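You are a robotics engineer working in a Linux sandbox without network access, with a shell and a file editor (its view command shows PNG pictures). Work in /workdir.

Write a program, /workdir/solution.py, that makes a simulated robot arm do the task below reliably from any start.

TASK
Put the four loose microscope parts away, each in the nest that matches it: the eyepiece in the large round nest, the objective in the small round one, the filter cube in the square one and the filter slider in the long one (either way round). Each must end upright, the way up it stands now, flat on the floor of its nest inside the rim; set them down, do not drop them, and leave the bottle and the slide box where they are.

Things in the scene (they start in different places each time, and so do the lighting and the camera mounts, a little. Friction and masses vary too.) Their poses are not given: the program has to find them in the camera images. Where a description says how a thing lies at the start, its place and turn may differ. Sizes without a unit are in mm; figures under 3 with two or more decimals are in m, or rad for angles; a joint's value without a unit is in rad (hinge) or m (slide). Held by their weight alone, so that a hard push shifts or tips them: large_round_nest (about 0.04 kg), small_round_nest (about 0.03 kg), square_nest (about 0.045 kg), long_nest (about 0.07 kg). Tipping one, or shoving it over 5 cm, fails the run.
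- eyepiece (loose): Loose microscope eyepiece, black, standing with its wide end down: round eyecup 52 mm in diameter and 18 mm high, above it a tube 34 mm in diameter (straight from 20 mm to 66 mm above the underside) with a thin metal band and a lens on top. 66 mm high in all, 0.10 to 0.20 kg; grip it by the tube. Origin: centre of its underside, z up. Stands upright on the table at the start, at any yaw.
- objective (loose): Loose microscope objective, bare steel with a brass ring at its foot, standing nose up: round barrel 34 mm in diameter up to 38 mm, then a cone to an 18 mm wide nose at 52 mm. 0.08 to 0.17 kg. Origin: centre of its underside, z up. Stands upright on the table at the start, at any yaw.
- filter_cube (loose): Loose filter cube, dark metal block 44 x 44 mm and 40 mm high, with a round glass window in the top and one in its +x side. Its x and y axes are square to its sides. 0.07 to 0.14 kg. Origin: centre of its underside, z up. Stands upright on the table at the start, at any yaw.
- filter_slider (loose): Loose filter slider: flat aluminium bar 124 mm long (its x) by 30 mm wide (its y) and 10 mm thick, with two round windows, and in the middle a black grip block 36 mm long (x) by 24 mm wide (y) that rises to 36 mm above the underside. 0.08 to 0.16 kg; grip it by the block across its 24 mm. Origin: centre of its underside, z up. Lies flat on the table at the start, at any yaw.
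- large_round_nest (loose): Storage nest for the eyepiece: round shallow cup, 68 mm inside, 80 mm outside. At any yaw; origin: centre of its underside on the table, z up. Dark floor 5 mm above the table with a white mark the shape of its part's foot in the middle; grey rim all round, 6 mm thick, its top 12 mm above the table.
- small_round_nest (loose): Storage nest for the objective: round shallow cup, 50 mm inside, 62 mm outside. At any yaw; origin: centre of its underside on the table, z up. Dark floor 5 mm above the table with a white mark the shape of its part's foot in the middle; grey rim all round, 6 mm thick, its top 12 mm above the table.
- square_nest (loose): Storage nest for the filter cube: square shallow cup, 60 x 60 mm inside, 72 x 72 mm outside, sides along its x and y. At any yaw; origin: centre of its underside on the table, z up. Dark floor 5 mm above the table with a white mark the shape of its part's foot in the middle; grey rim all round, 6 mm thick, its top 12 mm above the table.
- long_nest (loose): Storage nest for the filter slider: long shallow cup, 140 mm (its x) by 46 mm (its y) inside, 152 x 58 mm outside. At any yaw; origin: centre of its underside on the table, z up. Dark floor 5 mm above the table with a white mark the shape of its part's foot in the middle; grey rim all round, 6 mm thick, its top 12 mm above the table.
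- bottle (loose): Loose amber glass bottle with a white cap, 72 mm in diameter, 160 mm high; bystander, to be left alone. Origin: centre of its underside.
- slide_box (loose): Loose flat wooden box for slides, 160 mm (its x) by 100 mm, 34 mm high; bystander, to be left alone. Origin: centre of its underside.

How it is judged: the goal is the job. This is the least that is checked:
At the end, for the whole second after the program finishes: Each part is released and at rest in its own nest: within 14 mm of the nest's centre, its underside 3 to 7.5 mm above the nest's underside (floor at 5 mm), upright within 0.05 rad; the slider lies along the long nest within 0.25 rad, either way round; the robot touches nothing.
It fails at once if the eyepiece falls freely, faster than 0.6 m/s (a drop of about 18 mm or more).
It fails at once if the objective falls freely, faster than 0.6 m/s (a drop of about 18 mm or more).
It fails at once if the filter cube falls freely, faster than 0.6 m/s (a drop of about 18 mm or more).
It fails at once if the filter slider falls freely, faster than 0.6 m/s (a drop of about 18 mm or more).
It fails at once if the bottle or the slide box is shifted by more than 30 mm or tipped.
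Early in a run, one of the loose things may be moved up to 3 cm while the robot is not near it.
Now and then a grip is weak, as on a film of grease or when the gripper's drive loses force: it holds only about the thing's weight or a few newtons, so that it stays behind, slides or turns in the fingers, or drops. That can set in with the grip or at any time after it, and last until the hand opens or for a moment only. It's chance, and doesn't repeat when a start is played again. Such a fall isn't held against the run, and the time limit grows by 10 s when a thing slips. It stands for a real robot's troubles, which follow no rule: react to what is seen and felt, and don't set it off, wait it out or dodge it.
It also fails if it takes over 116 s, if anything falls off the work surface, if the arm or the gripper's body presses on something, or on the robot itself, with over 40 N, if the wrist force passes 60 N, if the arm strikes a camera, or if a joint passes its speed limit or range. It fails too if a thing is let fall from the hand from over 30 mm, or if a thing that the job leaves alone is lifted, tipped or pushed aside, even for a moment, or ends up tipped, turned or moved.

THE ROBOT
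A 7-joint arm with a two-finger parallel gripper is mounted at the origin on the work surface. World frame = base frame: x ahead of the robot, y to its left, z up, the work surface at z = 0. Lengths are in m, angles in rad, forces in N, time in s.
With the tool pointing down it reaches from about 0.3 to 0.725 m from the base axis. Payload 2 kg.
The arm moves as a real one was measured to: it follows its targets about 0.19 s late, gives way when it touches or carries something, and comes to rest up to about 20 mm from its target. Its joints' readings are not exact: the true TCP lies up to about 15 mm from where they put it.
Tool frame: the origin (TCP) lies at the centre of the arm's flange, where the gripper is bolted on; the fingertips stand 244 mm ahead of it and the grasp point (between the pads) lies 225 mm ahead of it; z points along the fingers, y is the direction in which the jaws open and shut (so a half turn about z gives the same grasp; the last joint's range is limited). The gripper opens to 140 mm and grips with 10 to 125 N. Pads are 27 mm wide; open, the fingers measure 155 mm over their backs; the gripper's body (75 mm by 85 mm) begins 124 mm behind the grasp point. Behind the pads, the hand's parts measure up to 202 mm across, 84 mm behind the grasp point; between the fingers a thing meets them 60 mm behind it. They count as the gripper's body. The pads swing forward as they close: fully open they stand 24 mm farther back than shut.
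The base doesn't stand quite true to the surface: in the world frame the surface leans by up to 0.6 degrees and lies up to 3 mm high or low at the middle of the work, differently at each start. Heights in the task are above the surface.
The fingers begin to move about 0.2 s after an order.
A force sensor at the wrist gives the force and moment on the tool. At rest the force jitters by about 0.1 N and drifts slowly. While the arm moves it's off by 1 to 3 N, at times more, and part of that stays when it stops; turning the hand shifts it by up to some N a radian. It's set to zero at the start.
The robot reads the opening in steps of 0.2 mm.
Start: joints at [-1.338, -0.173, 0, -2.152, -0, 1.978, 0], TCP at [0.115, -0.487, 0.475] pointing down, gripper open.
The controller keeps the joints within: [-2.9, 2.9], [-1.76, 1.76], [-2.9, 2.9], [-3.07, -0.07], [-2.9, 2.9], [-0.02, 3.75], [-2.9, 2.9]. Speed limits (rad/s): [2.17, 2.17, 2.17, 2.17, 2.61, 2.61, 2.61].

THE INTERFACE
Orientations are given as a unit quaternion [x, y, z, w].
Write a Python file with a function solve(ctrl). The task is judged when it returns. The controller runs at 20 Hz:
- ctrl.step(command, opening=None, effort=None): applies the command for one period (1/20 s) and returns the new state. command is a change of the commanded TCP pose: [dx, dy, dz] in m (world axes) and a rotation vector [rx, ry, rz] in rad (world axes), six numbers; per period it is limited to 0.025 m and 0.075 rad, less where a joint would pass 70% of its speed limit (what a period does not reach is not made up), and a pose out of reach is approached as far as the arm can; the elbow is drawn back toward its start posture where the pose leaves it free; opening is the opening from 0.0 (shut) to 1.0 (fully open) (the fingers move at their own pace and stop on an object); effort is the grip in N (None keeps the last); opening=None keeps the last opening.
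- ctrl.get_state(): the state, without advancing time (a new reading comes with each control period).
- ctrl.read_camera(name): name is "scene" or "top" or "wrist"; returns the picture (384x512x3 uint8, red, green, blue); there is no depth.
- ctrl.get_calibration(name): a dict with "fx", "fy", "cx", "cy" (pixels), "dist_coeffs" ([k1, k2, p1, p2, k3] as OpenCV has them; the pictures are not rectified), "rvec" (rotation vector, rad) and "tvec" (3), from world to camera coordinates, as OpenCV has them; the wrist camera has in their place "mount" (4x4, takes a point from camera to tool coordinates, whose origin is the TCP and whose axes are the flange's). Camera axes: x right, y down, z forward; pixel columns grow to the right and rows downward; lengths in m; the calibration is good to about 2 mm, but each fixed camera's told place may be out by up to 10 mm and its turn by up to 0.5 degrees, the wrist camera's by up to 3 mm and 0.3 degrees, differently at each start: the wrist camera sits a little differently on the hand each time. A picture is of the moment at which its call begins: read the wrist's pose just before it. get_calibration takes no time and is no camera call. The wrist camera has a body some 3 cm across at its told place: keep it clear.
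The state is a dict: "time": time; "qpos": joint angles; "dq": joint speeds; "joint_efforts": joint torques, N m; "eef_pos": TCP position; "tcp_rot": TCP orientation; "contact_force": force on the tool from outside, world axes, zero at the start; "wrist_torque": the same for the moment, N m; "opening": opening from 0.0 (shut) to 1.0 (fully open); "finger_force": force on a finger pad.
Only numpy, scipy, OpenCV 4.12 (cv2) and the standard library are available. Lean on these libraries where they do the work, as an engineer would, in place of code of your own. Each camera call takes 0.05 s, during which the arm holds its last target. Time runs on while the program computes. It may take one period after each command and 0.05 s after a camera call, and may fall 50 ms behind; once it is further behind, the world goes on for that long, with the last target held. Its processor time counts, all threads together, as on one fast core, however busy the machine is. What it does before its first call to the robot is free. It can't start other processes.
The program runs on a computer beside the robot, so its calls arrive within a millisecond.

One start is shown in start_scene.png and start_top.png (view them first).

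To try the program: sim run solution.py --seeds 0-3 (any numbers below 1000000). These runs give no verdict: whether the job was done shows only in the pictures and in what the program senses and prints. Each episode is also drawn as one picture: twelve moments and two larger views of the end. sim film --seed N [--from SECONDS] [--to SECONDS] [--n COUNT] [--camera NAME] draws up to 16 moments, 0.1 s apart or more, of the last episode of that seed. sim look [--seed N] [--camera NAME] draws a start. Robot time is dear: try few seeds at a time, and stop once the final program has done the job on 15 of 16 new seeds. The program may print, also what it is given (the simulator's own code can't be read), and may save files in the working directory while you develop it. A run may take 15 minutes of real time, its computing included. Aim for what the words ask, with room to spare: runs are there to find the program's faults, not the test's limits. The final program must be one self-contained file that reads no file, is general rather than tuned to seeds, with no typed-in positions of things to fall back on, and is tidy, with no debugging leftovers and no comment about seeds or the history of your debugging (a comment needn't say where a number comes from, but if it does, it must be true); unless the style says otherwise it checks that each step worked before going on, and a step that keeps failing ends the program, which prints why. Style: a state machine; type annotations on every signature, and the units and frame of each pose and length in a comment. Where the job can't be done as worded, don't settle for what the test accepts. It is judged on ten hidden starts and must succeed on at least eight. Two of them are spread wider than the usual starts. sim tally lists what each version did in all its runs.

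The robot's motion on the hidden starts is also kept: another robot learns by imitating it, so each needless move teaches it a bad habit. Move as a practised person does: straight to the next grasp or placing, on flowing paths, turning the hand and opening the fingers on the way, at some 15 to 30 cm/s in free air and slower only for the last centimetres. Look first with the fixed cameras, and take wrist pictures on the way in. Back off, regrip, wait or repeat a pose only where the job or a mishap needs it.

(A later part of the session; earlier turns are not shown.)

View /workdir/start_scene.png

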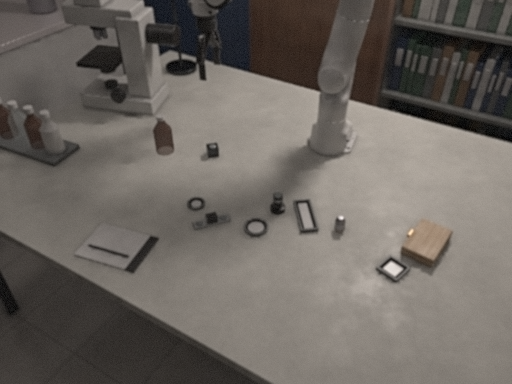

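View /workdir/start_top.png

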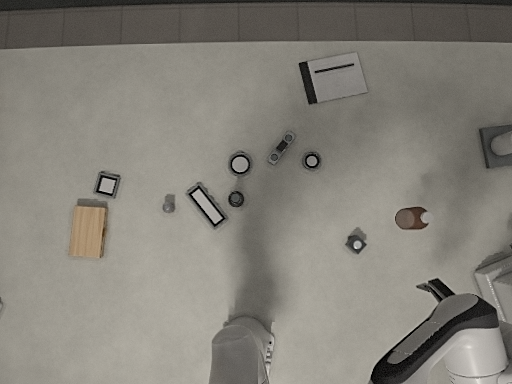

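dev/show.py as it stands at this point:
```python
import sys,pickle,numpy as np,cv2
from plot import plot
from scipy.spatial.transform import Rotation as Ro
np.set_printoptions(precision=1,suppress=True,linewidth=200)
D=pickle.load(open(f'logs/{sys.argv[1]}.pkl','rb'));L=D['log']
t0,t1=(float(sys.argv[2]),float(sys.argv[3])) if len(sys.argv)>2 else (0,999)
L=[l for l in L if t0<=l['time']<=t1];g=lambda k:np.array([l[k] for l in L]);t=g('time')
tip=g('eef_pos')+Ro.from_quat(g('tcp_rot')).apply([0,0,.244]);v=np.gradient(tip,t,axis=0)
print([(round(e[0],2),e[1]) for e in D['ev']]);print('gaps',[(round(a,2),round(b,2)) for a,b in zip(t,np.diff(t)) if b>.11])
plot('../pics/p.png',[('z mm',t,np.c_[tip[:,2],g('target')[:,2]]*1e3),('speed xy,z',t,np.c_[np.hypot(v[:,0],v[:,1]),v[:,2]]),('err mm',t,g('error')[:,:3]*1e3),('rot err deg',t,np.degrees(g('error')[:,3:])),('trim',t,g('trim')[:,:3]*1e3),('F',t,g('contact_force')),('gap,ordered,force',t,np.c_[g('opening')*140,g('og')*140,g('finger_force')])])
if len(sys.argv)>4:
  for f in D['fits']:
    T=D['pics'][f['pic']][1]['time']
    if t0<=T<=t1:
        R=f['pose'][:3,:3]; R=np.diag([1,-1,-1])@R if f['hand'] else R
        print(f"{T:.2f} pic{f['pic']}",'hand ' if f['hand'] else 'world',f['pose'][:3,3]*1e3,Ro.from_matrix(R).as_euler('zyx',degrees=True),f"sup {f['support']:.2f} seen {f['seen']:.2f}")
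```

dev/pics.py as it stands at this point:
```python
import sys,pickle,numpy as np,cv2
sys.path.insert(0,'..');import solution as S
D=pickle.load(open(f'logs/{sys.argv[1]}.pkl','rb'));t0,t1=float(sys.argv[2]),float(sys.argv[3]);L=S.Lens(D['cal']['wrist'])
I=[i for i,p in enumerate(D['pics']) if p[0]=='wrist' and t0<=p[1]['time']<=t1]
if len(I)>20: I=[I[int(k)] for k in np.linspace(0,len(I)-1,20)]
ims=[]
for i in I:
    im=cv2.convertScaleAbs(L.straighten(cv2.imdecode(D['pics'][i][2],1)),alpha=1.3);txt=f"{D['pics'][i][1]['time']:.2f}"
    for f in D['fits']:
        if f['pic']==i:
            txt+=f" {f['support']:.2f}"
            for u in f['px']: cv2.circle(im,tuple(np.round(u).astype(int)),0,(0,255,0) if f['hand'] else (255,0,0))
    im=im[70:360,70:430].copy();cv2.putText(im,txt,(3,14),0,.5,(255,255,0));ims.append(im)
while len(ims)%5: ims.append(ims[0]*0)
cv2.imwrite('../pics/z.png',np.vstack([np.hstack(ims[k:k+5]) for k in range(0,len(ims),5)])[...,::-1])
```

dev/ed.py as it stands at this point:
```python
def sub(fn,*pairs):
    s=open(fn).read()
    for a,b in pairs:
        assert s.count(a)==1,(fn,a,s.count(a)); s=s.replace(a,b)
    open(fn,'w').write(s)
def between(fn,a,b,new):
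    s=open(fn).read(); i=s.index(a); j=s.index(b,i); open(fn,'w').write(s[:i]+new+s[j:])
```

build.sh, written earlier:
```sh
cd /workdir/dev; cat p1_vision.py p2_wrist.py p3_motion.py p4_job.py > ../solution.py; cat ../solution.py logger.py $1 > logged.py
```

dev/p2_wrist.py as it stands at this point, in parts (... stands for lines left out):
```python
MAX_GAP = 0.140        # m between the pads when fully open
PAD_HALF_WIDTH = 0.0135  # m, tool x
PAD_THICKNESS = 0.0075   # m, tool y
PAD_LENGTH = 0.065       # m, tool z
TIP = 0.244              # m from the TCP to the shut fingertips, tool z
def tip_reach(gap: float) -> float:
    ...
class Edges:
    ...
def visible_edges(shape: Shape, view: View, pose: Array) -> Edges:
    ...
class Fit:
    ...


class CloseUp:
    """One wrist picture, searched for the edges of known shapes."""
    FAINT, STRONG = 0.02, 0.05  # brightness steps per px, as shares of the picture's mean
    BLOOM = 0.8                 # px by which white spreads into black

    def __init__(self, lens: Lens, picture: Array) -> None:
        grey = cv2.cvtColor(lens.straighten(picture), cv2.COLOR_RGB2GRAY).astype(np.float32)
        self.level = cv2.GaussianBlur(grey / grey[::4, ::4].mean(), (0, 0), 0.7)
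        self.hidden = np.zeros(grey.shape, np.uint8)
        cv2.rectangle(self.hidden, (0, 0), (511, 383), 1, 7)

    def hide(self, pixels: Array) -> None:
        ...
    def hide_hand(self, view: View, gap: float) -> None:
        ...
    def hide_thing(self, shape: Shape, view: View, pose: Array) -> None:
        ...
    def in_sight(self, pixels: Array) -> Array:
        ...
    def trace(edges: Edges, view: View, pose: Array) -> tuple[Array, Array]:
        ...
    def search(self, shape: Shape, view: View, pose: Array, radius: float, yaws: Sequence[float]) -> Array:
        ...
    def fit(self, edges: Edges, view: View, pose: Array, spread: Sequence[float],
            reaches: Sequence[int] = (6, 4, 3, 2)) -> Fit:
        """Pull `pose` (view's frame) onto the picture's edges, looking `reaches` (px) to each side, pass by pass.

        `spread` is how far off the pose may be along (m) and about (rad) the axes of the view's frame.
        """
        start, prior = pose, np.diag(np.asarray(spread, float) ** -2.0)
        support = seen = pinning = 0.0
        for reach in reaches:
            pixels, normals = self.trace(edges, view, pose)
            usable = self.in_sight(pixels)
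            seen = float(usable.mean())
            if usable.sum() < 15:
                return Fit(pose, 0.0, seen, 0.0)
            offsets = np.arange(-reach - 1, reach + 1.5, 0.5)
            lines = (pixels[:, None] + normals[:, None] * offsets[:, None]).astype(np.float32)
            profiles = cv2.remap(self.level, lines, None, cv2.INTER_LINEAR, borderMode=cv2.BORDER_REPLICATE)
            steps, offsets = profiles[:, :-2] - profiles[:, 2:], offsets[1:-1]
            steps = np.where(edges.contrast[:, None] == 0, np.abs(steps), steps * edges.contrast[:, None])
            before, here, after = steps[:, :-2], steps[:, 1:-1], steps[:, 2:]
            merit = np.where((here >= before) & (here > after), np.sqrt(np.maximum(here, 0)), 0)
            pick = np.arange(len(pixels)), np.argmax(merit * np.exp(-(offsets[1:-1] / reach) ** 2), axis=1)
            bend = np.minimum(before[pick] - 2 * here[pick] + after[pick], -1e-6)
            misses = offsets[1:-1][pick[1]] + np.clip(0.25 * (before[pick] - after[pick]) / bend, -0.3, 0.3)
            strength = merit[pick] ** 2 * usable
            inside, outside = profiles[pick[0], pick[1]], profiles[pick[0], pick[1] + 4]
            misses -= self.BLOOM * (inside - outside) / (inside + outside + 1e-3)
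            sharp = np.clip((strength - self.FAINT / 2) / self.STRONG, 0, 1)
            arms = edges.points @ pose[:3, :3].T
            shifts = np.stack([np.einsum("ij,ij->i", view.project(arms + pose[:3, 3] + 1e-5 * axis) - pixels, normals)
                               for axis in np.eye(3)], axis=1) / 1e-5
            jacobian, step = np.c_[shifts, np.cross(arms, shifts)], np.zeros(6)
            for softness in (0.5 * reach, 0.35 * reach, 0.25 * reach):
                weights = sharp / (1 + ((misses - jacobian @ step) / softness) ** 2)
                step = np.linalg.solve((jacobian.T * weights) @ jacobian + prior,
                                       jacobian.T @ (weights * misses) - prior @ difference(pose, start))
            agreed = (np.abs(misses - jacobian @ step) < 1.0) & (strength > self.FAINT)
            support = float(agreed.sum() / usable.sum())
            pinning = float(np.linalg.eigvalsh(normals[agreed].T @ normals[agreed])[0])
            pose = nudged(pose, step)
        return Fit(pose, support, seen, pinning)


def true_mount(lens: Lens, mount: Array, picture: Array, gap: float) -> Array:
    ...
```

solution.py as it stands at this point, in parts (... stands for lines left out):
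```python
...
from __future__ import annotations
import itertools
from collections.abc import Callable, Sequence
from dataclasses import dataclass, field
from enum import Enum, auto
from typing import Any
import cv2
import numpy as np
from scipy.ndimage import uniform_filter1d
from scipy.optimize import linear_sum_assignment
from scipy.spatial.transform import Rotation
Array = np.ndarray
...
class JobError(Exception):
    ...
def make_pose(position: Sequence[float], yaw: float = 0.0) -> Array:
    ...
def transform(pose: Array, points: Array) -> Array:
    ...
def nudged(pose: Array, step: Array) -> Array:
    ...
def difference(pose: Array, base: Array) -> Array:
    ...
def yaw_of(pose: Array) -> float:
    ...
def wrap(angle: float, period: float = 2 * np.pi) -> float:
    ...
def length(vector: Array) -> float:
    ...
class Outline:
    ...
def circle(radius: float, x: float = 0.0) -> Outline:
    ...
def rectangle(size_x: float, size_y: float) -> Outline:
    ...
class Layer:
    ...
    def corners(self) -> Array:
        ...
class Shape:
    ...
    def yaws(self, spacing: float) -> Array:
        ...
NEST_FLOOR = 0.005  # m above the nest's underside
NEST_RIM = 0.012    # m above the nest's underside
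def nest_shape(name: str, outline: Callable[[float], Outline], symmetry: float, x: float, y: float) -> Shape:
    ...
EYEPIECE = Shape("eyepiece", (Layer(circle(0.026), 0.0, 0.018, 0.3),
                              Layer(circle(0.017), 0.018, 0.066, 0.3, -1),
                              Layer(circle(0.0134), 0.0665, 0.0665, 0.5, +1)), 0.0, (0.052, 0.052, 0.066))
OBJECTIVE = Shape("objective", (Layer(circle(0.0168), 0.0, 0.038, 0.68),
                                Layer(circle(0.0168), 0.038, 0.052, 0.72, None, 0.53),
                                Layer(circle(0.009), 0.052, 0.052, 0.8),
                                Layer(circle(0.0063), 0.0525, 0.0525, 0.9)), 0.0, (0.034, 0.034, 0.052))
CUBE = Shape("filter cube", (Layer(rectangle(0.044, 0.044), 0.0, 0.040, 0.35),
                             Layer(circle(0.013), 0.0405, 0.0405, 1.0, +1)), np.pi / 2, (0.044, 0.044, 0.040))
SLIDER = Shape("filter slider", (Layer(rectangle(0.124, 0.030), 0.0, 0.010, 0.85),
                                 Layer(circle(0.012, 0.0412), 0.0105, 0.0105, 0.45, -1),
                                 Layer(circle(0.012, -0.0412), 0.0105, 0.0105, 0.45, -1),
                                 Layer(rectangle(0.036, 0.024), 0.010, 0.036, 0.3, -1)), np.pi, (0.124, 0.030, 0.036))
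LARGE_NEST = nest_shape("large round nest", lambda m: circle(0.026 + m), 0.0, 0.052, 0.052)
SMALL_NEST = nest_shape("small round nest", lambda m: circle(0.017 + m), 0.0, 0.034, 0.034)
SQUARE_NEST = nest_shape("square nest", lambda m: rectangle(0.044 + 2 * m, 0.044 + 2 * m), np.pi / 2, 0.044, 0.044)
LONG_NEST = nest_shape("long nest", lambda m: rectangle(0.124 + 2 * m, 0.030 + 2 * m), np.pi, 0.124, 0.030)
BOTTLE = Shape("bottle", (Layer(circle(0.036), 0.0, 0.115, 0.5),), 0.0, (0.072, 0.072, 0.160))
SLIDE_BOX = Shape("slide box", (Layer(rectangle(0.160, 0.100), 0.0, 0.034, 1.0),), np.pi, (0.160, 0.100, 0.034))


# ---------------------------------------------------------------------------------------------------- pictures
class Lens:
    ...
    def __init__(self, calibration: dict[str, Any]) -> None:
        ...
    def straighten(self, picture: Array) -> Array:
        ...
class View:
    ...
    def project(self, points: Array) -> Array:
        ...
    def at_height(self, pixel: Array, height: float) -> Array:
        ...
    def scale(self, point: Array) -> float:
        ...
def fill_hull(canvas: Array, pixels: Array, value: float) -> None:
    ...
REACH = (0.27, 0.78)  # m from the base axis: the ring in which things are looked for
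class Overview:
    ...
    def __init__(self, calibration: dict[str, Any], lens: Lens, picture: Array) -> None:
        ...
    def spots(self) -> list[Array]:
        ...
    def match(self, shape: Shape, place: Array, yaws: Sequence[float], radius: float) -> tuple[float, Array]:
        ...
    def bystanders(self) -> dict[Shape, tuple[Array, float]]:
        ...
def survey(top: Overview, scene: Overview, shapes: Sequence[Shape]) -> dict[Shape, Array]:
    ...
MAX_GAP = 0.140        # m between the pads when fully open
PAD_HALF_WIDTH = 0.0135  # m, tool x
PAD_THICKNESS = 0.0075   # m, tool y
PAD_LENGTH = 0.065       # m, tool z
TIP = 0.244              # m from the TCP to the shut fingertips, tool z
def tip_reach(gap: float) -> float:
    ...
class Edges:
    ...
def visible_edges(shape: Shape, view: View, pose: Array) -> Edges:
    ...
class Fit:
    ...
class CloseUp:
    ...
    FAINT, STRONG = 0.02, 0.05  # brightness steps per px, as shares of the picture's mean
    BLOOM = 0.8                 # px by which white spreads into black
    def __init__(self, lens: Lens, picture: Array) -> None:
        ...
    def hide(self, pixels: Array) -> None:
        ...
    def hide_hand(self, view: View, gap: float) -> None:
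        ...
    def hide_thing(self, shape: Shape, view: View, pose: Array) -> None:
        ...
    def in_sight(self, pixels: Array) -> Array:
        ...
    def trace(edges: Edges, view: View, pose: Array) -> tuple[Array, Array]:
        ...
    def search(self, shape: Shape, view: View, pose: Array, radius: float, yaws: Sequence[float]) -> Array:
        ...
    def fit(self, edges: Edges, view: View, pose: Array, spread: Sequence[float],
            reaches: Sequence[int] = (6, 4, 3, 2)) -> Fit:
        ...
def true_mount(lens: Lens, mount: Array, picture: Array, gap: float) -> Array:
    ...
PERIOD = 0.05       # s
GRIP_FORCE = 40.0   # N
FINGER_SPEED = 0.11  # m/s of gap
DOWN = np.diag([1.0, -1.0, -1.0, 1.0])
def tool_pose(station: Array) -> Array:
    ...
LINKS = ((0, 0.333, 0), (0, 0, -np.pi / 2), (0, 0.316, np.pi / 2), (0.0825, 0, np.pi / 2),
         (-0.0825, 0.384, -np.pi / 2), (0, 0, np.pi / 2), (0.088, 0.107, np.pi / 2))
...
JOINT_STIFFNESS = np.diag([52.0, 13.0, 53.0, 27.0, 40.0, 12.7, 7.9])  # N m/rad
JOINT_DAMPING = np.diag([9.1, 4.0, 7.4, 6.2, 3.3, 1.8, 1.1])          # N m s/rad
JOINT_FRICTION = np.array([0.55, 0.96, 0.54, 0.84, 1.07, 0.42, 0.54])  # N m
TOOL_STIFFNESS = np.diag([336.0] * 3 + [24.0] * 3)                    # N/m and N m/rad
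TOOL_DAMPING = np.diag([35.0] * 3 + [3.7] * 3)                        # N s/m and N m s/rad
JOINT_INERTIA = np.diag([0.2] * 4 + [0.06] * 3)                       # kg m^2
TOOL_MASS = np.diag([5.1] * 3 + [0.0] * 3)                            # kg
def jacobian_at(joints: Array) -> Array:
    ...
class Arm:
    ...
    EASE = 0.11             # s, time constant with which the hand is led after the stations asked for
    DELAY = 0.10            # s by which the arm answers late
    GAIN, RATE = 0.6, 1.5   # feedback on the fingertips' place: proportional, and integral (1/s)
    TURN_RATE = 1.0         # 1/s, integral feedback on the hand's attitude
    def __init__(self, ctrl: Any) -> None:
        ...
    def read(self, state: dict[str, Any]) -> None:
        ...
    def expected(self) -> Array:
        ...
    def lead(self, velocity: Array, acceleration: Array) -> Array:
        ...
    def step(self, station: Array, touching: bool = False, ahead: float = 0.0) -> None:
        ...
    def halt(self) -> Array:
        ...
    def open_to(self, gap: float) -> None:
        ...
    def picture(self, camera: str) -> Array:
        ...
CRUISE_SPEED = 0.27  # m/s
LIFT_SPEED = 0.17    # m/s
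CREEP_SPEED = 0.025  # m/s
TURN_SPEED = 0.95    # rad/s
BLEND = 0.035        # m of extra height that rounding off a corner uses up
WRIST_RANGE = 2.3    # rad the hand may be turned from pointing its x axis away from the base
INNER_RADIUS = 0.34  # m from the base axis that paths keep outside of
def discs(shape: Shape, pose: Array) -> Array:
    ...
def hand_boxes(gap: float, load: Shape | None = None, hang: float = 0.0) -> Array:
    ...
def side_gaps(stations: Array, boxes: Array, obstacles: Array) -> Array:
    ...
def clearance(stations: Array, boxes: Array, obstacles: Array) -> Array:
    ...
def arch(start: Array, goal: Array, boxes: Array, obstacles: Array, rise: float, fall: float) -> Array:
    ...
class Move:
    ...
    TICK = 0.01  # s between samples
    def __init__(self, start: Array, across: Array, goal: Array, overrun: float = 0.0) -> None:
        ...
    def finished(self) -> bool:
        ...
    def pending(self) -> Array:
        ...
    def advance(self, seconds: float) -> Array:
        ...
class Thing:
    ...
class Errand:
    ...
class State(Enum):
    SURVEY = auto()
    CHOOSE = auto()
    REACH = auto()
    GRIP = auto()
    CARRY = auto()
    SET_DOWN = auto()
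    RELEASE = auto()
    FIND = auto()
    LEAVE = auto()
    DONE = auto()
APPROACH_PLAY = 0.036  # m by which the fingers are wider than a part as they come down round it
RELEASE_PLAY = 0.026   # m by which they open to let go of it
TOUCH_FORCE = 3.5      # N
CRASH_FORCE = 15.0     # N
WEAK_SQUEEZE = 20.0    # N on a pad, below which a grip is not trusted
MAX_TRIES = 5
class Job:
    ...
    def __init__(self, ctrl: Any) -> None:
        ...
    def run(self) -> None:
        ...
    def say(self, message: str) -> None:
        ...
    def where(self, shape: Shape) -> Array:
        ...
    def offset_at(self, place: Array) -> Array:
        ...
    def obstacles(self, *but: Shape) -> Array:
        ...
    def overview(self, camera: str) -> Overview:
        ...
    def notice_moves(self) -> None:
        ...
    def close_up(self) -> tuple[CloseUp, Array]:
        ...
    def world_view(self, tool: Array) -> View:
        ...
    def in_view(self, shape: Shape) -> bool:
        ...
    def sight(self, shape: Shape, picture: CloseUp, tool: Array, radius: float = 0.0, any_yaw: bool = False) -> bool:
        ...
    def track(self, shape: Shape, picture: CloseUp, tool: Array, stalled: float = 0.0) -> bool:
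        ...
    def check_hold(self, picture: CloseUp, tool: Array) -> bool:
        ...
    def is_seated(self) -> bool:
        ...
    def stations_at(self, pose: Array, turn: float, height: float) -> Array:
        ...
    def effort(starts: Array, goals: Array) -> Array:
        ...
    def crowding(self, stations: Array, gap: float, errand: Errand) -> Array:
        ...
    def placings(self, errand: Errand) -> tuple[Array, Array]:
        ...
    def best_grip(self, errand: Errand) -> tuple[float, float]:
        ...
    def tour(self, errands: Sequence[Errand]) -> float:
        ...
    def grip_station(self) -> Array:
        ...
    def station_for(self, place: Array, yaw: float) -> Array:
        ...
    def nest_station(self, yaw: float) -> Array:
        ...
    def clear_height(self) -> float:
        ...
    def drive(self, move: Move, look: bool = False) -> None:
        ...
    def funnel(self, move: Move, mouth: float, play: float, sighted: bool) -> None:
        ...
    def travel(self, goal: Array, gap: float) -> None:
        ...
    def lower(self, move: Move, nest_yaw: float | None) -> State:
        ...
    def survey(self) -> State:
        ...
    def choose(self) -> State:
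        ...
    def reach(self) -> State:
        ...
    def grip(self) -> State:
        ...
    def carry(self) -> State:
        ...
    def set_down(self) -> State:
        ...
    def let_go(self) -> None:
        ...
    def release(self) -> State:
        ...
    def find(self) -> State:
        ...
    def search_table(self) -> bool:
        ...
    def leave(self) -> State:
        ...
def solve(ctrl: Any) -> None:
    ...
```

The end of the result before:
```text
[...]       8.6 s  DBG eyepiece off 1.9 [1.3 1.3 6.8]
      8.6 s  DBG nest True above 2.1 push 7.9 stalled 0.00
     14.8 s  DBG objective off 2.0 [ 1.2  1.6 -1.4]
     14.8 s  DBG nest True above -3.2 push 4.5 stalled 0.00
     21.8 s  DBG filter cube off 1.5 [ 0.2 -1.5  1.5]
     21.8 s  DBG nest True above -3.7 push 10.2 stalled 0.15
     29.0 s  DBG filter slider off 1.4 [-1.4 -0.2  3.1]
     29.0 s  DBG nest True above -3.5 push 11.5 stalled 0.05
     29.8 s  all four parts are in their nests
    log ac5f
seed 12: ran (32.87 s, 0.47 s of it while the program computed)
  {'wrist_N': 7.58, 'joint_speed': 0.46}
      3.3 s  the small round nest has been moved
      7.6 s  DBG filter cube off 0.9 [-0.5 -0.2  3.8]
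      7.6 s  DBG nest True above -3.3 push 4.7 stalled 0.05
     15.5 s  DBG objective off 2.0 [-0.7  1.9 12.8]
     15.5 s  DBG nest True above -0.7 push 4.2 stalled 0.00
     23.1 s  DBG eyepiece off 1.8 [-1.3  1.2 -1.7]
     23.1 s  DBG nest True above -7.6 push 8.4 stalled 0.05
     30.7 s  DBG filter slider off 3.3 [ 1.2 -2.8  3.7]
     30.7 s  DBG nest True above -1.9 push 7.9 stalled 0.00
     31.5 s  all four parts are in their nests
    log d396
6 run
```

```bash
cd /workdir/dev; python3 show.py 5381 18 24.5 f | tail -32; python3 show.py 53b4 14 19.2 f | tail -22;  python3 pics.py 5381 22.1 24.5; cp ../pics/z.png ../pics/a.png; python3 pics.py 53b4 16.9 19.2; python3 - <<'E'
import cv2,numpy as np,pickle,sys
sys.path.insert(0,'..');import solution as S
cv2.imwrite('../pics/z.png',np.vstack([cv2.imread('../pics/a.png'),cv2.imread('../pics/z.png')]))
D=pickle.load(open('logs/5381.pkl','rb'));ims=[]
for n,st,p in D['pics']:
    if n=='top':
        p=cv2.imdecode(p,1);ims.append(p);print(st['time'],{k.name:(v[0][:2,3].round(3),v[1]) for k,v in S.Overview(D['cal'][n],S.Lens(D['cal'][n]),p).bystanders().items()})
cv2.imwrite('../pics/z2.png',np.hstack(ims[:4])[...,::-1])
E
```

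View /workdir/pics/z.png

View /workdir/pics/z2.png

```text
gaps []
18.02 pic61 world [441.3 232.1   3.4] [ 0.1  0.2 -0. ] sup 0.55 seen 0.79
18.22 pic62 world [441.2 232.6   3.1] [0.1 0.1 0.3] sup 0.58 seen 1.00
18.42 pic63 world [441.  233.2   2.8] [0.1 0.1 0.2] sup 0.60 seen 1.00
18.62 pic64 world [440.7 233.5   2.9] [0.1 0.  0.2] sup 0.65 seen 1.00
19.52 pic66 hand  [  0.6   0.1 263.6] [ 1.2 -0.4  0.1] sup 0.49 seen 0.83
19.72 pic67 hand  [ -0.3   0.  262.6] [ 1.2 -0.2  0.1] sup 0.45 seen 0.83
19.92 pic68 hand  [ -0.3  -0.  262.6] [ 1.2 -0.2  0.1] sup 0.41 seen 0.83
20.12 pic69 hand  [ -0.3   0.  262.6] [ 1.2 -0.2  0.1] sup 0.45 seen 0.83
20.32 pic70 hand  [ -0.3   0.  262.6] [ 1.2 -0.2  0.1] sup 0.47 seen 0.83
20.52 pic71 hand  [ -0.3   0.  262.6] [ 1.2 -0.2  0.1] sup 0.48 seen 0.83
20.72 pic72 hand  [ -0.3  -0.  262.6] [ 1.2 -0.2  0.1] sup 0.49 seen 0.83
20.92 pic73 hand  [ -0.3  -0.  262.6] [ 1.2 -0.2  0.1] sup 0.46 seen 0.83
21.12 pic74 hand  [ -0.3   0.  262.6] [ 1.2 -0.2  0.1] sup 0.52 seen 0.83
21.32 pic75 hand  [ -0.3  -0.  262.6] [ 1.2 -0.2  0.1] sup 0.52 seen 0.83
21.32 pic75 world [646.7 135.6   4.5] [-0. -0.  0.] sup 0.49 seen 0.47
21.52 pic76 hand  [ -0.3  -0.  262.6] [ 1.2 -0.2  0.1] sup 0.56 seen 0.83
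21.52 pic76 world [654.6 143.7   2.2] [ 0.  0. -0.] sup 0.94 seen 0.20
21.72 pic77 hand  [ -0.3  -0.  262.6] [ 1.2 -0.2  0.1] sup 0.51 seen 0.83
21.72 pic77 world [656.6 142.2  -4.7] [ 0.  -0.1  0. ] sup 0.86 seen 0.57
21.92 pic78 hand  [ -0.3  -0.  262.6] [ 1.2 -0.2  0.1] sup 0.47 seen 0.83
21.92 pic78 world [654.9 142.1  -3.8] [ 0.  -0.2 -0. ] sup 0.62 seen 0.88
22.12 pic79 hand  [ -0.3  -0.  262.6] [ 1.2 -0.2  0.1] sup 0.47 seen 0.83
22.12 pic79 world [655.2 142.5  -3.6] [ 0.  -0.2 -0. ] sup 0.71 seen 0.75
22.32 pic80 hand  [ -0.3  -0.  262.6] [ 1.2 -0.2  0.1] sup 0.50 seen 0.83
22.32 pic80 world [655.6 142.7  -3.5] [ 0.  -0.2  0. ] sup 0.76 seen 0.58
22.52 pic81 hand  [ -0.3  -0.  262.6] [ 1.2 -0.2  0.1] sup 0.52 seen 0.83
22.52 pic81 world [655.7 142.8  -3.5] [ 0.  -0.2  0. ] sup 0.73 seen 0.56
23.12 pic82 world [656.9 142.7  11.2] [ 0.3 -0.5 -0.1] sup 0.55 seen 1.00
23.12 pic82 world [656.5 142.6  12.1] [ 0.8 -0.6 -0.2] sup 0.56 seen 1.00
24.17 pic83 world [656.5 141.1   8.9] [0.3 0.3 0.1] sup 0.69 seen 1.00
24.17 pic83 world [652.8 141.9  16.2] [ 0.  -0.1 -0. ] sup 0.90 seen 0.53
15.10 pic55 hand  [  0.7   0.2 260.6] [89.8 -0.7  0.2] sup 1.00 seen 0.74
15.30 pic56 hand  [  0.6   0.2 260.6] [89.8 -0.7  0.2] sup 1.00 seen 0.74
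15.50 pic57 hand  [  0.6   0.2 260.6] [89.8 -0.7  0.2] sup 1.00 seen 0.74
15.70 pic58 hand  [  0.6   0.2 260.6] [89.8 -0.7  0.2] sup 1.00 seen 0.74
15.90 pic59 hand  [  0.6   0.2 260.6] [89.8 -0.7  0.2] sup 0.99 seen 0.74
16.10 pic60 hand  [  0.6   0.2 260.6] [89.8 -0.7  0.2] sup 0.96 seen 0.74
16.10 pic60 world [ 709.3 -149.8   12.4] [51.2 -0.2 -0.3] sup 1.00 seen 0.57
16.30 pic61 hand  [  0.6   0.2 260.6] [89.8 -0.7  0.2] sup 0.97 seen 0.74
16.30 pic61 world [ 709.3 -149.8   12.4] [51.2  0.  -0. ] sup 0.00 seen 0.17
16.50 pic62 hand  [  0.6   0.2 260.6] [89.8 -0.7  0.2] sup 0.89 seen 0.74
16.50 pic62 world [ 709.3 -149.8   12.4] [51.2  0.  -0. ] sup 0.00 seen 0.00
16.70 pic63 hand  [  0.6   0.2 260.6] [89.8 -0.7  0.2] sup 0.97 seen 0.74
16.70 pic63 world [ 708.2 -150.    11.6] [51.  -0.1 -0. ] sup 0.92 seen 0.26
16.90 pic64 hand  [  0.6   0.2 260.6] [89.8 -0.7  0.2] sup 0.97 seen 0.74
16.90 pic64 world [ 708.  -150.1   11.6] [51.2 -0.  -0. ] sup 1.00 seen 0.28
17.10 pic65 hand  [  0.6   0.2 260.6] [89.8 -0.7  0.2] sup 0.96 seen 0.74
17.10 pic65 world [ 707.9 -149.9   11.6] [51.1 -0.1 -0.1] sup 0.97 seen 0.45
17.30 pic66 hand  [  0.6   0.2 260.6] [89.8 -0.7  0.2] sup 0.92 seen 0.74
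17.90 pic67 world [ 705.6 -149.1   14.4] [52.2  0.1 -0.1] sup 0.51 seen 1.00
17.90 pic67 world [ 702.3 -146.7   20. ] [49.6  1.   0.9] sup 0.48 seen 1.00
18.95 pic68 world [ 707.1 -151.8    9.6] [51.7 -0.5 -0.4] sup 0.86 seen 1.00
18.95 pic68 world [ 709.  -151.8    8.8] [50.7 -0.  -0. ] sup 1.00 seen 0.52
0.1 {'bottle': (array([ 0.339, -0.504]), 598.5), 'slide box': (array([0.394, 0.473]), 1966.0)}
4.9667 {'bottle': (array([ 0.339, -0.503]), 589.5), 'slide box': (array([0.415, 0.479]), 1267.5)}
12.4667 {'bottle': (array([ 0.34 , -0.521]), 538.5), 'slide box': (array([0.394, 0.473]), 1974.0)}
18.9667 {'bottle': (array([ 0.34 , -0.503]), 595.0), 'slide box': (array([0.394, 0.473]), 1685.5)}
26.1667 {'slide box': (array([0.381, 0.515]), 482.0), 'bottle': (array([ 0.338, -0.504]), 588.5)}
```

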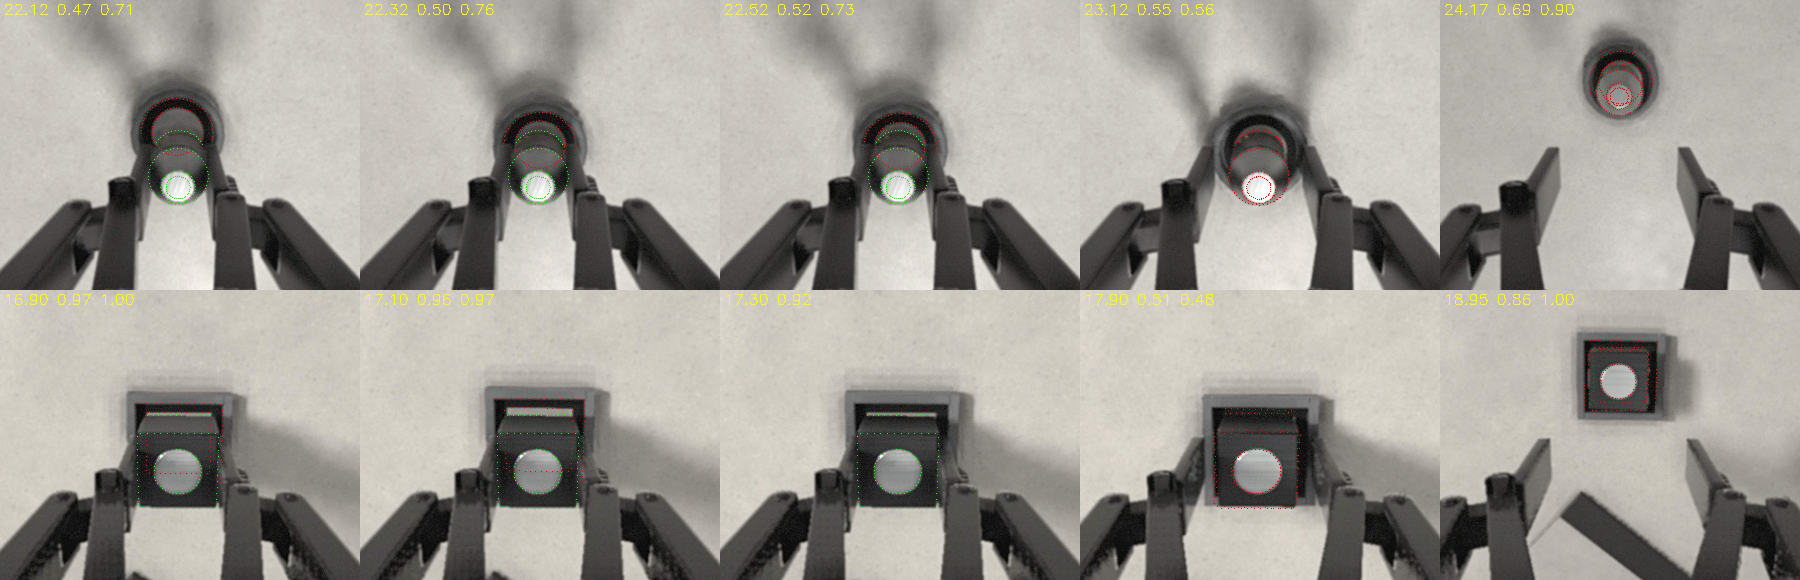

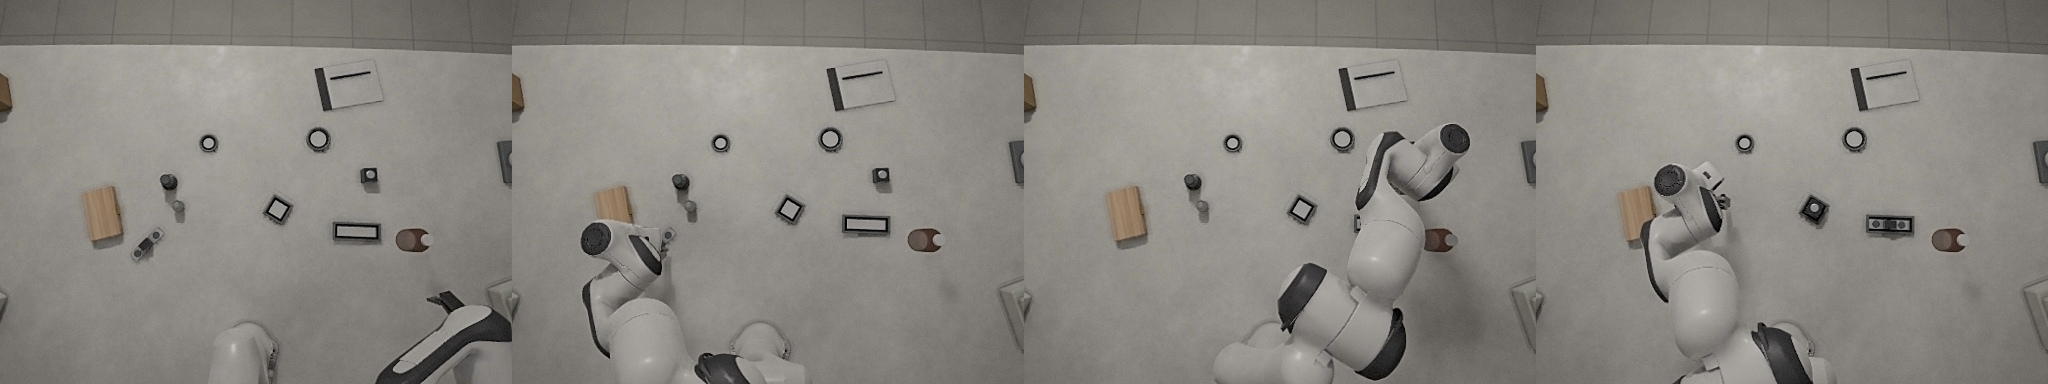

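```bash
cd /workdir/dev; cat > t11.py <<'E'
exec(open('t7.py').read().split('C=[]')[0])
import glob
Ly=S.Layer;N={'eyepiece':(S.EYEPIECE,S.LARGE_NEST),'objective':(S.OBJECTIVE,S.SMALL_NEST),'filter cube':(S.CUBE,S.SQUARE_NEST),'filter slider':(S.SLIDER,S.LONG_NEST)}
def TT(st):
    T=np.eye(4);T[:3,:3]=Ro.from_quat(st['tcp_rot']).as_matrix();T[:3,3]=st['eef_pos'];return T
C=[]
for fn in sorted(glob.glob('logs/*.pkl')):
    D=pickle.load(open(fn,'rb'));ev=D['ev'];L=S.Lens(D['cal']['wrist'])
    for k,e in enumerate(ev):
        if e[1]=='release' and ev[k-1][1]=='carry':
            part,nest=N[e[2]];hand=[f for f in D['fits'] if f['hand'] and f['pic']>=ev[k-1][3]][0]['pose']
            st=[l for l in D['log'] if l['time']<=e[0]+1e-6][-1];z=(TT(st)@hand)[2,3]-.005
            for f in D['fits']:
                if ev[k-1][3]<=f['pic']<e[3] and not f['hand'] and f['support']>.6 and f['seen']>.45:
                    cu,hv,wv=get(D,f['pic']);cu.hide_thing(part,hv,hand);P=f['pose'].copy();o=wv.pose[:3,3];P[:3,3]=o+(P[:3,3]-o)*(z-o[2])/(P[2,3]-o[2])
                    C.append((nest.name,cu,cu.level.copy(),cv2.cvtColor(L.straighten(cv2.imdecode(D['pics'][f['pic']][2],1)),cv2.COLOR_RGB2GRAY).astype(np.float32),wv,P,fn[5:9],f['seen']))
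print(len(C))
def mk(n,m,pit=0.):
    o={'large round nest':lambda m:S.circle(.026+m),'small round nest':lambda m:S.circle(.017+m),'square nest':lambda m:S.rectangle(.044+2*m,.044+2*m),'long nest':lambda m:S.rectangle(.124+2*m,.03+2*m)}[n]
    return S.Shape(n,(Ly(o(.008+pit),.012,.005,0,-1),Ly(o(m),.005,.005,0,1)),0,(0,0,0))
def run(gam,bloom,m,pit=0.,show=False):
    S.CloseUp.BLOOM=bloom;R={};U=[]
    for n,cu,lv,g,wv,P,h,seen in C:
        cu.level=cv2.GaussianBlur((g/g.mean())**gam,(0,0),.7);f=cu.fit(S.visible_edges(mk(n,m,pit),wv,P),wv,P,(.02,.02,.007,.01,.01,.1));R.setdefault(n,[]).append((f.pose[2,3]-P[2,3])*1e3);U.append(f.support)
        if show and n.startswith('small'): print(h,round(seen,2),round(R[n][-1],1),round(f.support,2),int(g[tuple(wv.project(P[:3,3]+[0,0,.005])[::-1].astype(int))]),end=' | ')
    print(gam,bloom,m,pit,{n[:5]:f'{np.mean(v):.1f}+-{np.std(v):.1f}' for n,v in sorted(R.items())},round(np.mean(U),3),np.percentile(U,3).round(2))
run(1,.8,.0004,show=True)
for a in [(1,.8,0),(1,1.5,0),(1,2.2,0),(2.2,0,0),(2.2,0,.0004),(2.2,.4,0),(1,.8,.0006),(1,.8,.0006,.0004),(1,.8,.0004,.0004),(1,1.5,.0004),(1,0,.0008)]: run(*a)
E
python3 t11.py
```

```text
200
097e 0.82 4.7 0.91 145 | 097e 0.93 4.3 1.0 132 | 097e 0.74 5.5 1.0 137 | 097e 0.65 4.9 0.96 163 | 097e 0.54 -1.1 0.95 122 | 097e 0.62 2.4 1.0 92 | 097e 0.66 3.2 0.91 83 | 097e 0.64 3.8 1.0 83 | 097e 0.66 3.2 0.98 87 | 097e 0.73 0.3 0.88 146 | 097e 0.62 -0.5 0.94 119 | 0a6f 0.46 4.7 1.0 103 | 0a6f 0.47 4.6 0.98 98 | 1763 0.69 8.4 0.98 106 | 1763 0.47 10.1 0.92 98 | 1910 1.0 6.2 0.98 158 | 1910 1.0 7.2 1.0 161 | 1910 0.78 6.0 0.98 152 | 1910 0.58 0.6 0.9 104 | 1910 0.48 1.4 0.85 99 | 4bf7 1.0 -1.1 0.9 173 | 4bf7 1.0 1.1 0.97 167 | 4bf7 1.0 2.8 0.97 163 | 4bf7 0.66 3.0 0.84 128 | 4bf7 0.6 -1.0 0.8 79 | 4e53 1.0 1.6 0.92 159 | 4e53 0.98 1.9 0.87 169 | 4e53 1.0 1.4 0.95 166 | 4e53 0.57 3.4 0.88 157 | 4e53 0.62 -1.7 0.92 100 | 5381 0.57 -8.3 0.78 55 | 5381 0.88 4.6 0.91 83 | 5381 0.75 9.2 0.87 63 | 5381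 0.58 9.3 0.86 46 | 5381 0.56 11.5 0.9 40 | 53b4 0.99 1.5 0.97 138 | 53b4 1.0 2.6 0.89 152 | 53b4 1.0 1.1 0.9 151 | 53b4 0.75 4.1 0.97 139 | 53b4 0.59 6.9 1.0 78 | 6711 1.0 3.4 0.82 171 | 6711 1.0 3.9 0.77 166 | 6711 1.0 5.0 0.81 159 | 6711 0.72 12.3 0.86 147 | 6711 0.61 14.4 0.92 95 | 6711 0.49 12.1 0.9 95 | a4ec 0.84 0.3 0.93 168 | a4ec 0.95 0.4 0.99 171 | a4ec 0.79 1.2 1.0 178 | a4ec 0.79 -0.5 0.97 178 | a4ec 0.55 3.4 0.98 166 | a4ec 0.56 7.7 1.0 100 | a4ec 0.5 8.0 1.0 94 | ac5f 1.0 5.3 0.6 152 | ac5f 1.0 2.6 0.66 154 | ac5f 1.0 1.3 0.71 149 | ac5f 0.64 0.9 1.0 135 | ac5f 0.5 6.2 1.0 91 | ac5f 0.49 4.2 0.98 79 | d396 1.0 -0.3 0.94 170 | d396 1.0 1.5 0.87 184 | d396 1.0 -0.7 0.85 187 | d396 0.77 2.9 0.88 169 | d396 0.67 3.1 0.91 98 | d396 0.58 0.4 0.8 83 | 1 0.8 0.0004 0.0 {'large': '3.0+-3.4', 'long ': '0.2+-1.8', 'small': '3.6+-3.9', 'squar': '1.9+-1.9'} 0.942 0.75
1 0.8 0 0.0 {'large': '5.0+-3.3', 'long ': '3.1+-1.6', 'small': '5.4+-4.3', 'squar': '3.6+-1.7'} 0.955 0.75
1 1.5 0 0.0 {'large': '4.7+-3.2', 'long ': '2.4+-1.6', 'small': '5.3+-3.9', 'squar': '3.8+-1.7'} 0.952 0.74
1 2.2 0 0.0 {'large': '4.3+-3.3', 'long ': '1.8+-2.2', 'small': '5.2+-3.9', 'squar': '3.9+-2.0'} 0.923 0.72
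2.2 0 0 0.0 {'large': '5.3+-2.7', 'long ': '2.2+-1.6', 'small': '6.5+-3.1', 'squar': '3.8+-1.6'} 0.967 0.82
2.2 0 0.0004 0.0 {'large': '3.3+-4.0', 'long ': '-0.3+-2.6', 'small': '4.9+-4.1', 'squar': '2.2+-2.2'} 0.904 0.73
2.2 0.4 0 0.0 {'large': '4.9+-3.3', 'long ': '1.7+-2.1', 'small': '6.6+-3.5', 'squar': '3.9+-1.8'} 0.94 0.8
1 0.8 0.0006 0.0 {'large': '1.9+-3.8', 'long ': '-1.1+-2.3', 'small': '2.7+-4.3', 'squar': '1.1+-2.2'} 0.919 0.72
1 0.8 0.0006 0.0004 {'large': '0.9+-3.0', 'long ': '-2.8+-2.3', 'small': '1.0+-3.8', 'squar': '-1.0+-1.9'} 0.951 0.74
1 0.8 0.0004 0.0004 {'large': '1.8+-2.7', 'long ': '-1.4+-2.0', 'small': '1.7+-3.4', 'squar': '-0.2+-1.8'} 0.954 0.75
1 1.5 0.0004 0.0 {'large': '2.5+-3.7', 'long ': '-0.1+-2.6', 'small': '3.5+-4.3', 'squar': '2.1+-2.2'} 0.906 0.69
1 0 0.0008 0.0 {'large': '1.4+-3.8', 'long ': '-1.8+-2.2', 'small': '1.8+-4.2', 'squar': '0.0+-2.0'} 0.932 0.72
```

```bash
cd /workdir/dev; cp p2_wrist.py p2_old.py; python3 - <<'E'
from ed import *
between('p2_wrist.py',"    BLOOM = ","    def __init__","    GAMMA = 2.2                 # edges are placed in linear light, in which the lens blurs them evenly\n\n")
sub('p2_wrist.py',("        self.level = cv2.GaussianBlur(grey / grey[::4, ::4].mean(), (0, 0), 0.7)\n","""        self.light = cv2.GaussianBlur(cv2.pow(grey / grey[::4, ::4].mean(), self.GAMMA), (0, 0), 0.7)
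        self.level = cv2.pow(self.light, 1 / self.GAMMA)
"""),("cv2.remap(self.level, lines","cv2.remap(self.light, lines"))
between('p2_wrist.py',"            merit = np.where(","            sharp =",'''            boost = 1 / (self.GAMMA * np.maximum(profiles[:, 2:-2], 0.04) ** 0.75)  # so that edges in shade count too
            merit = np.where((here >= before) & (here > after), np.sqrt(np.maximum(here * boost, 0)), 0)
            pick = np.arange(len(pixels)), np.argmax(merit * np.exp(-(offsets[1:-1] / reach) ** 2), axis=1)
            bend = np.minimum(before[pick] - 2 * here[pick] + after[pick], -1e-6)
            misses = offsets[1:-1][pick[1]] + np.clip(0.25 * (before[pick] - after[pick]) / bend, -0.3, 0.3)
            strength = merit[pick] ** 2 * usable
''')
E
sh build.sh; cat > t12.py <<'E'
exec(open('t7.py').read().split('C=[]')[0])
import glob
Ly=S.Layer;N={'eyepiece':(S.EYEPIECE,S.LARGE_NEST),'objective':(S.OBJECTIVE,S.SMALL_NEST),'filter cube':(S.CUBE,S.SQUARE_NEST),'filter slider':(S.SLIDER,S.LONG_NEST)}
def TT(st):
    T=np.eye(4);T[:3,:3]=Ro.from_quat(st['tcp_rot']).as_matrix();T[:3,3]=st['eef_pos'];return T
def mk(n,m):
    o={'large round nest':lambda m:S.circle(.026+m),'small round nest':lambda m:S.circle(.017+m),'square nest':lambda m:S.rectangle(.044+2*m,.044+2*m),'long nest':lambda m:S.rectangle(.124+2*m,.03+2*m)}[n]
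    return S.Shape(n,(Ly(o(.008+m),.012,.005,0,-1),Ly(o(m),.005,.005,0,1)),0,(0,0,0))
R={}
def add(k,v): R.setdefault(k,[]).append(v)
sp=(.02,.02,.007,.01,.01,.1)
for fn in sorted(glob.glob('logs/*.pkl')):
    D=pickle.load(open(fn,'rb'));ev=D['ev'];L=S.Lens(D['cal']['wrist'])
    m=S.true_mount(L,D['cal']['wrist']['mount'],cv2.imdecode(D['pics'][0][2],1),.14)
    for a,v in zip('xyz',(m-D['mount'])[:3,3]): add(('mount',a),v*1e3)
    D['mount']=m
    for k,e in enumerate(ev):
        if e[1]=='release' and ev[k-1][1]=='carry':
            part,nest=N[e[2]];f=[f for f in D['fits'] if f['hand'] and f['pic']>=ev[k-2][3]][0];cu,hv,wv=get(D,f['pic'])
            g=cu.fit(S.visible_edges(part,hv,f['pose']),hv,f['pose'],sp);hand=g.pose;add((part.name,'hand dz'),(hand-f['pose'])[2,3]*1e3);add((part.name,'hand sup'),g.support*100)
            zt=(TT(D['pics'][f['pic']][1])@hand)[2,3]
            for f in D['fits']:
                if ev[k-3][3]<=f['pic']<ev[k-2][3] and f['pic']>ev[k-2][3]-6 and f['seen']>.8 and np.linalg.norm((f['pose'][:3,3]-D['pics'][ev[k-2][3]][1]['eef_pos'])[:2])<.02:
                    cu,hv,wv=get(D,f['pic']);g=cu.fit(S.visible_edges(part,wv,f['pose']),wv,f['pose'],sp);add((part.name,'pick z - hand z'),(g.pose[2,3]-zt)*1e3);add((part.name,'pick sup'),g.support*100)
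            st=[l for l in D['log'] if l['time']<=e[0]+1e-6][-1];z=(TT(st)@hand)[2,3]-.005
            cu,hv,wv=get(D,e[3]);P=TT(st)@hand;P=S.make_pose(P[:3,3],S.yaw_of(P));g=cu.fit(S.visible_edges(part,wv,P),wv,P,(.003,.003,.0015,.01,.01,.02),(5,3,2));add((part.name,'release sup'),g.support*100)
            for f in D['fits']:
                if ev[k-1][3]<=f['pic']<e[3] and not f['hand'] and f['support']>.6 and f['seen']>.45:
                    cu,hv,wv=get(D,f['pic']);cu.hide_thing(part,hv,hand);P=f['pose'].copy();o=wv.pose[:3,3];P[:3,3]=o+(P[:3,3]-o)*(z-o[2])/(P[2,3]-o[2])
                    for m in (0,.0004):
                        g=cu.fit(S.visible_edges(mk(nest.name,m),wv,P),wv,P,sp);add((nest.name,f'z {m}'),(g.pose[2,3]-z)*1e3);add((nest.name,f'sup {m}'),g.support*100)
for k in sorted(R): v=R[k];print(k,len(v),f'{np.mean(v):.1f}+-{np.std(v):.1f} [{np.min(v):.0f} {np.max(v):.0f}]')
E
python3 t12.py
```

```text
('eyepiece', 'hand dz') 12 -0.9+-0.4 [-2 -0]
('eyepiece', 'hand sup') 12 91.4+-3.1 [84 95]
('eyepiece', 'pick sup') 51 84.8+-4.7 [72 92]
('eyepiece', 'pick z - hand z') 51 -0.8+-1.7 [-6 3]
('eyepiece', 'release sup') 12 73.9+-14.9 [38 88]
('filter cube', 'hand dz') 12 -0.3+-0.3 [-1 0]
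('filter cube', 'hand sup') 12 96.5+-2.9 [89 100]
('filter cube', 'pick sup') 55 97.5+-3.0 [86 100]
('filter cube', 'pick z - hand z') 55 -0.1+-0.8 [-2 1]
('filter cube', 'release sup') 12 84.9+-5.4 [77 95]
('filter slider', 'hand dz') 12 -0.5+-0.3 [-1 0]
('filter slider', 'hand sup') 12 85.6+-4.6 [77 93]
('filter slider', 'pick sup') 50 86.7+-4.8 [69 94]
('filter slider', 'pick z - hand z') 50 -0.9+-0.8 [-3 1]
('filter slider', 'release sup') 12 85.8+-5.3 [77 94]
('large round nest', 'sup 0') 49 94.5+-5.6 [79 100]
('large round nest', 'sup 0.0004') 49 94.3+-5.7 [79 100]
('large round nest', 'z 0') 49 4.6+-3.0 [-9 9]
('large round nest', 'z 0.0004') 49 1.3+-3.4 [-11 7]
('long nest', 'sup 0') 27 96.4+-8.0 [75 100]
('long nest', 'sup 0.0004') 27 96.2+-8.1 [74 100]
('long nest', 'z 0') 27 2.0+-1.5 [-2 4]
('long nest', 'z 0.0004') 27 -2.3+-2.4 [-7 1]
('mount', 'x') 12 0.0+-0.1 [-0 0]
('mount', 'y') 12 -0.0+-0.1 [-0 0]
('mount', 'z') 12 -0.3+-0.1 [-0 -0]
('objective', 'hand dz') 13 -0.4+-2.5 [-4 6]
('objective', 'hand sup') 13 70.6+-9.0 [52 81]
('objective', 'pick sup') 61 68.4+-11.2 [50 94]
('objective', 'pick z - hand z') 61 2.8+-3.5 [-4 13]
('objective', 'release sup') 13 59.0+-10.9 [38 76]
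('small round nest', 'sup 0') 65 95.3+-5.5 [74 100]
('small round nest', 'sup 0.0004') 65 94.4+-6.1 [75 100]
('small round nest', 'z 0') 65 6.3+-4.0 [-7 16]
('small round nest', 'z 0.0004') 65 2.4+-4.4 [-8 14]
('square nest', 'sup 0') 59 99.2+-3.7 [75 100]
('square nest', 'sup 0.0004') 59 99.3+-2.8 [84 100]
('square nest', 'z 0') 59 3.8+-1.5 [1 7]
('square nest', 'z 0.0004') 59 -0.1+-1.8 [-3 4]
```

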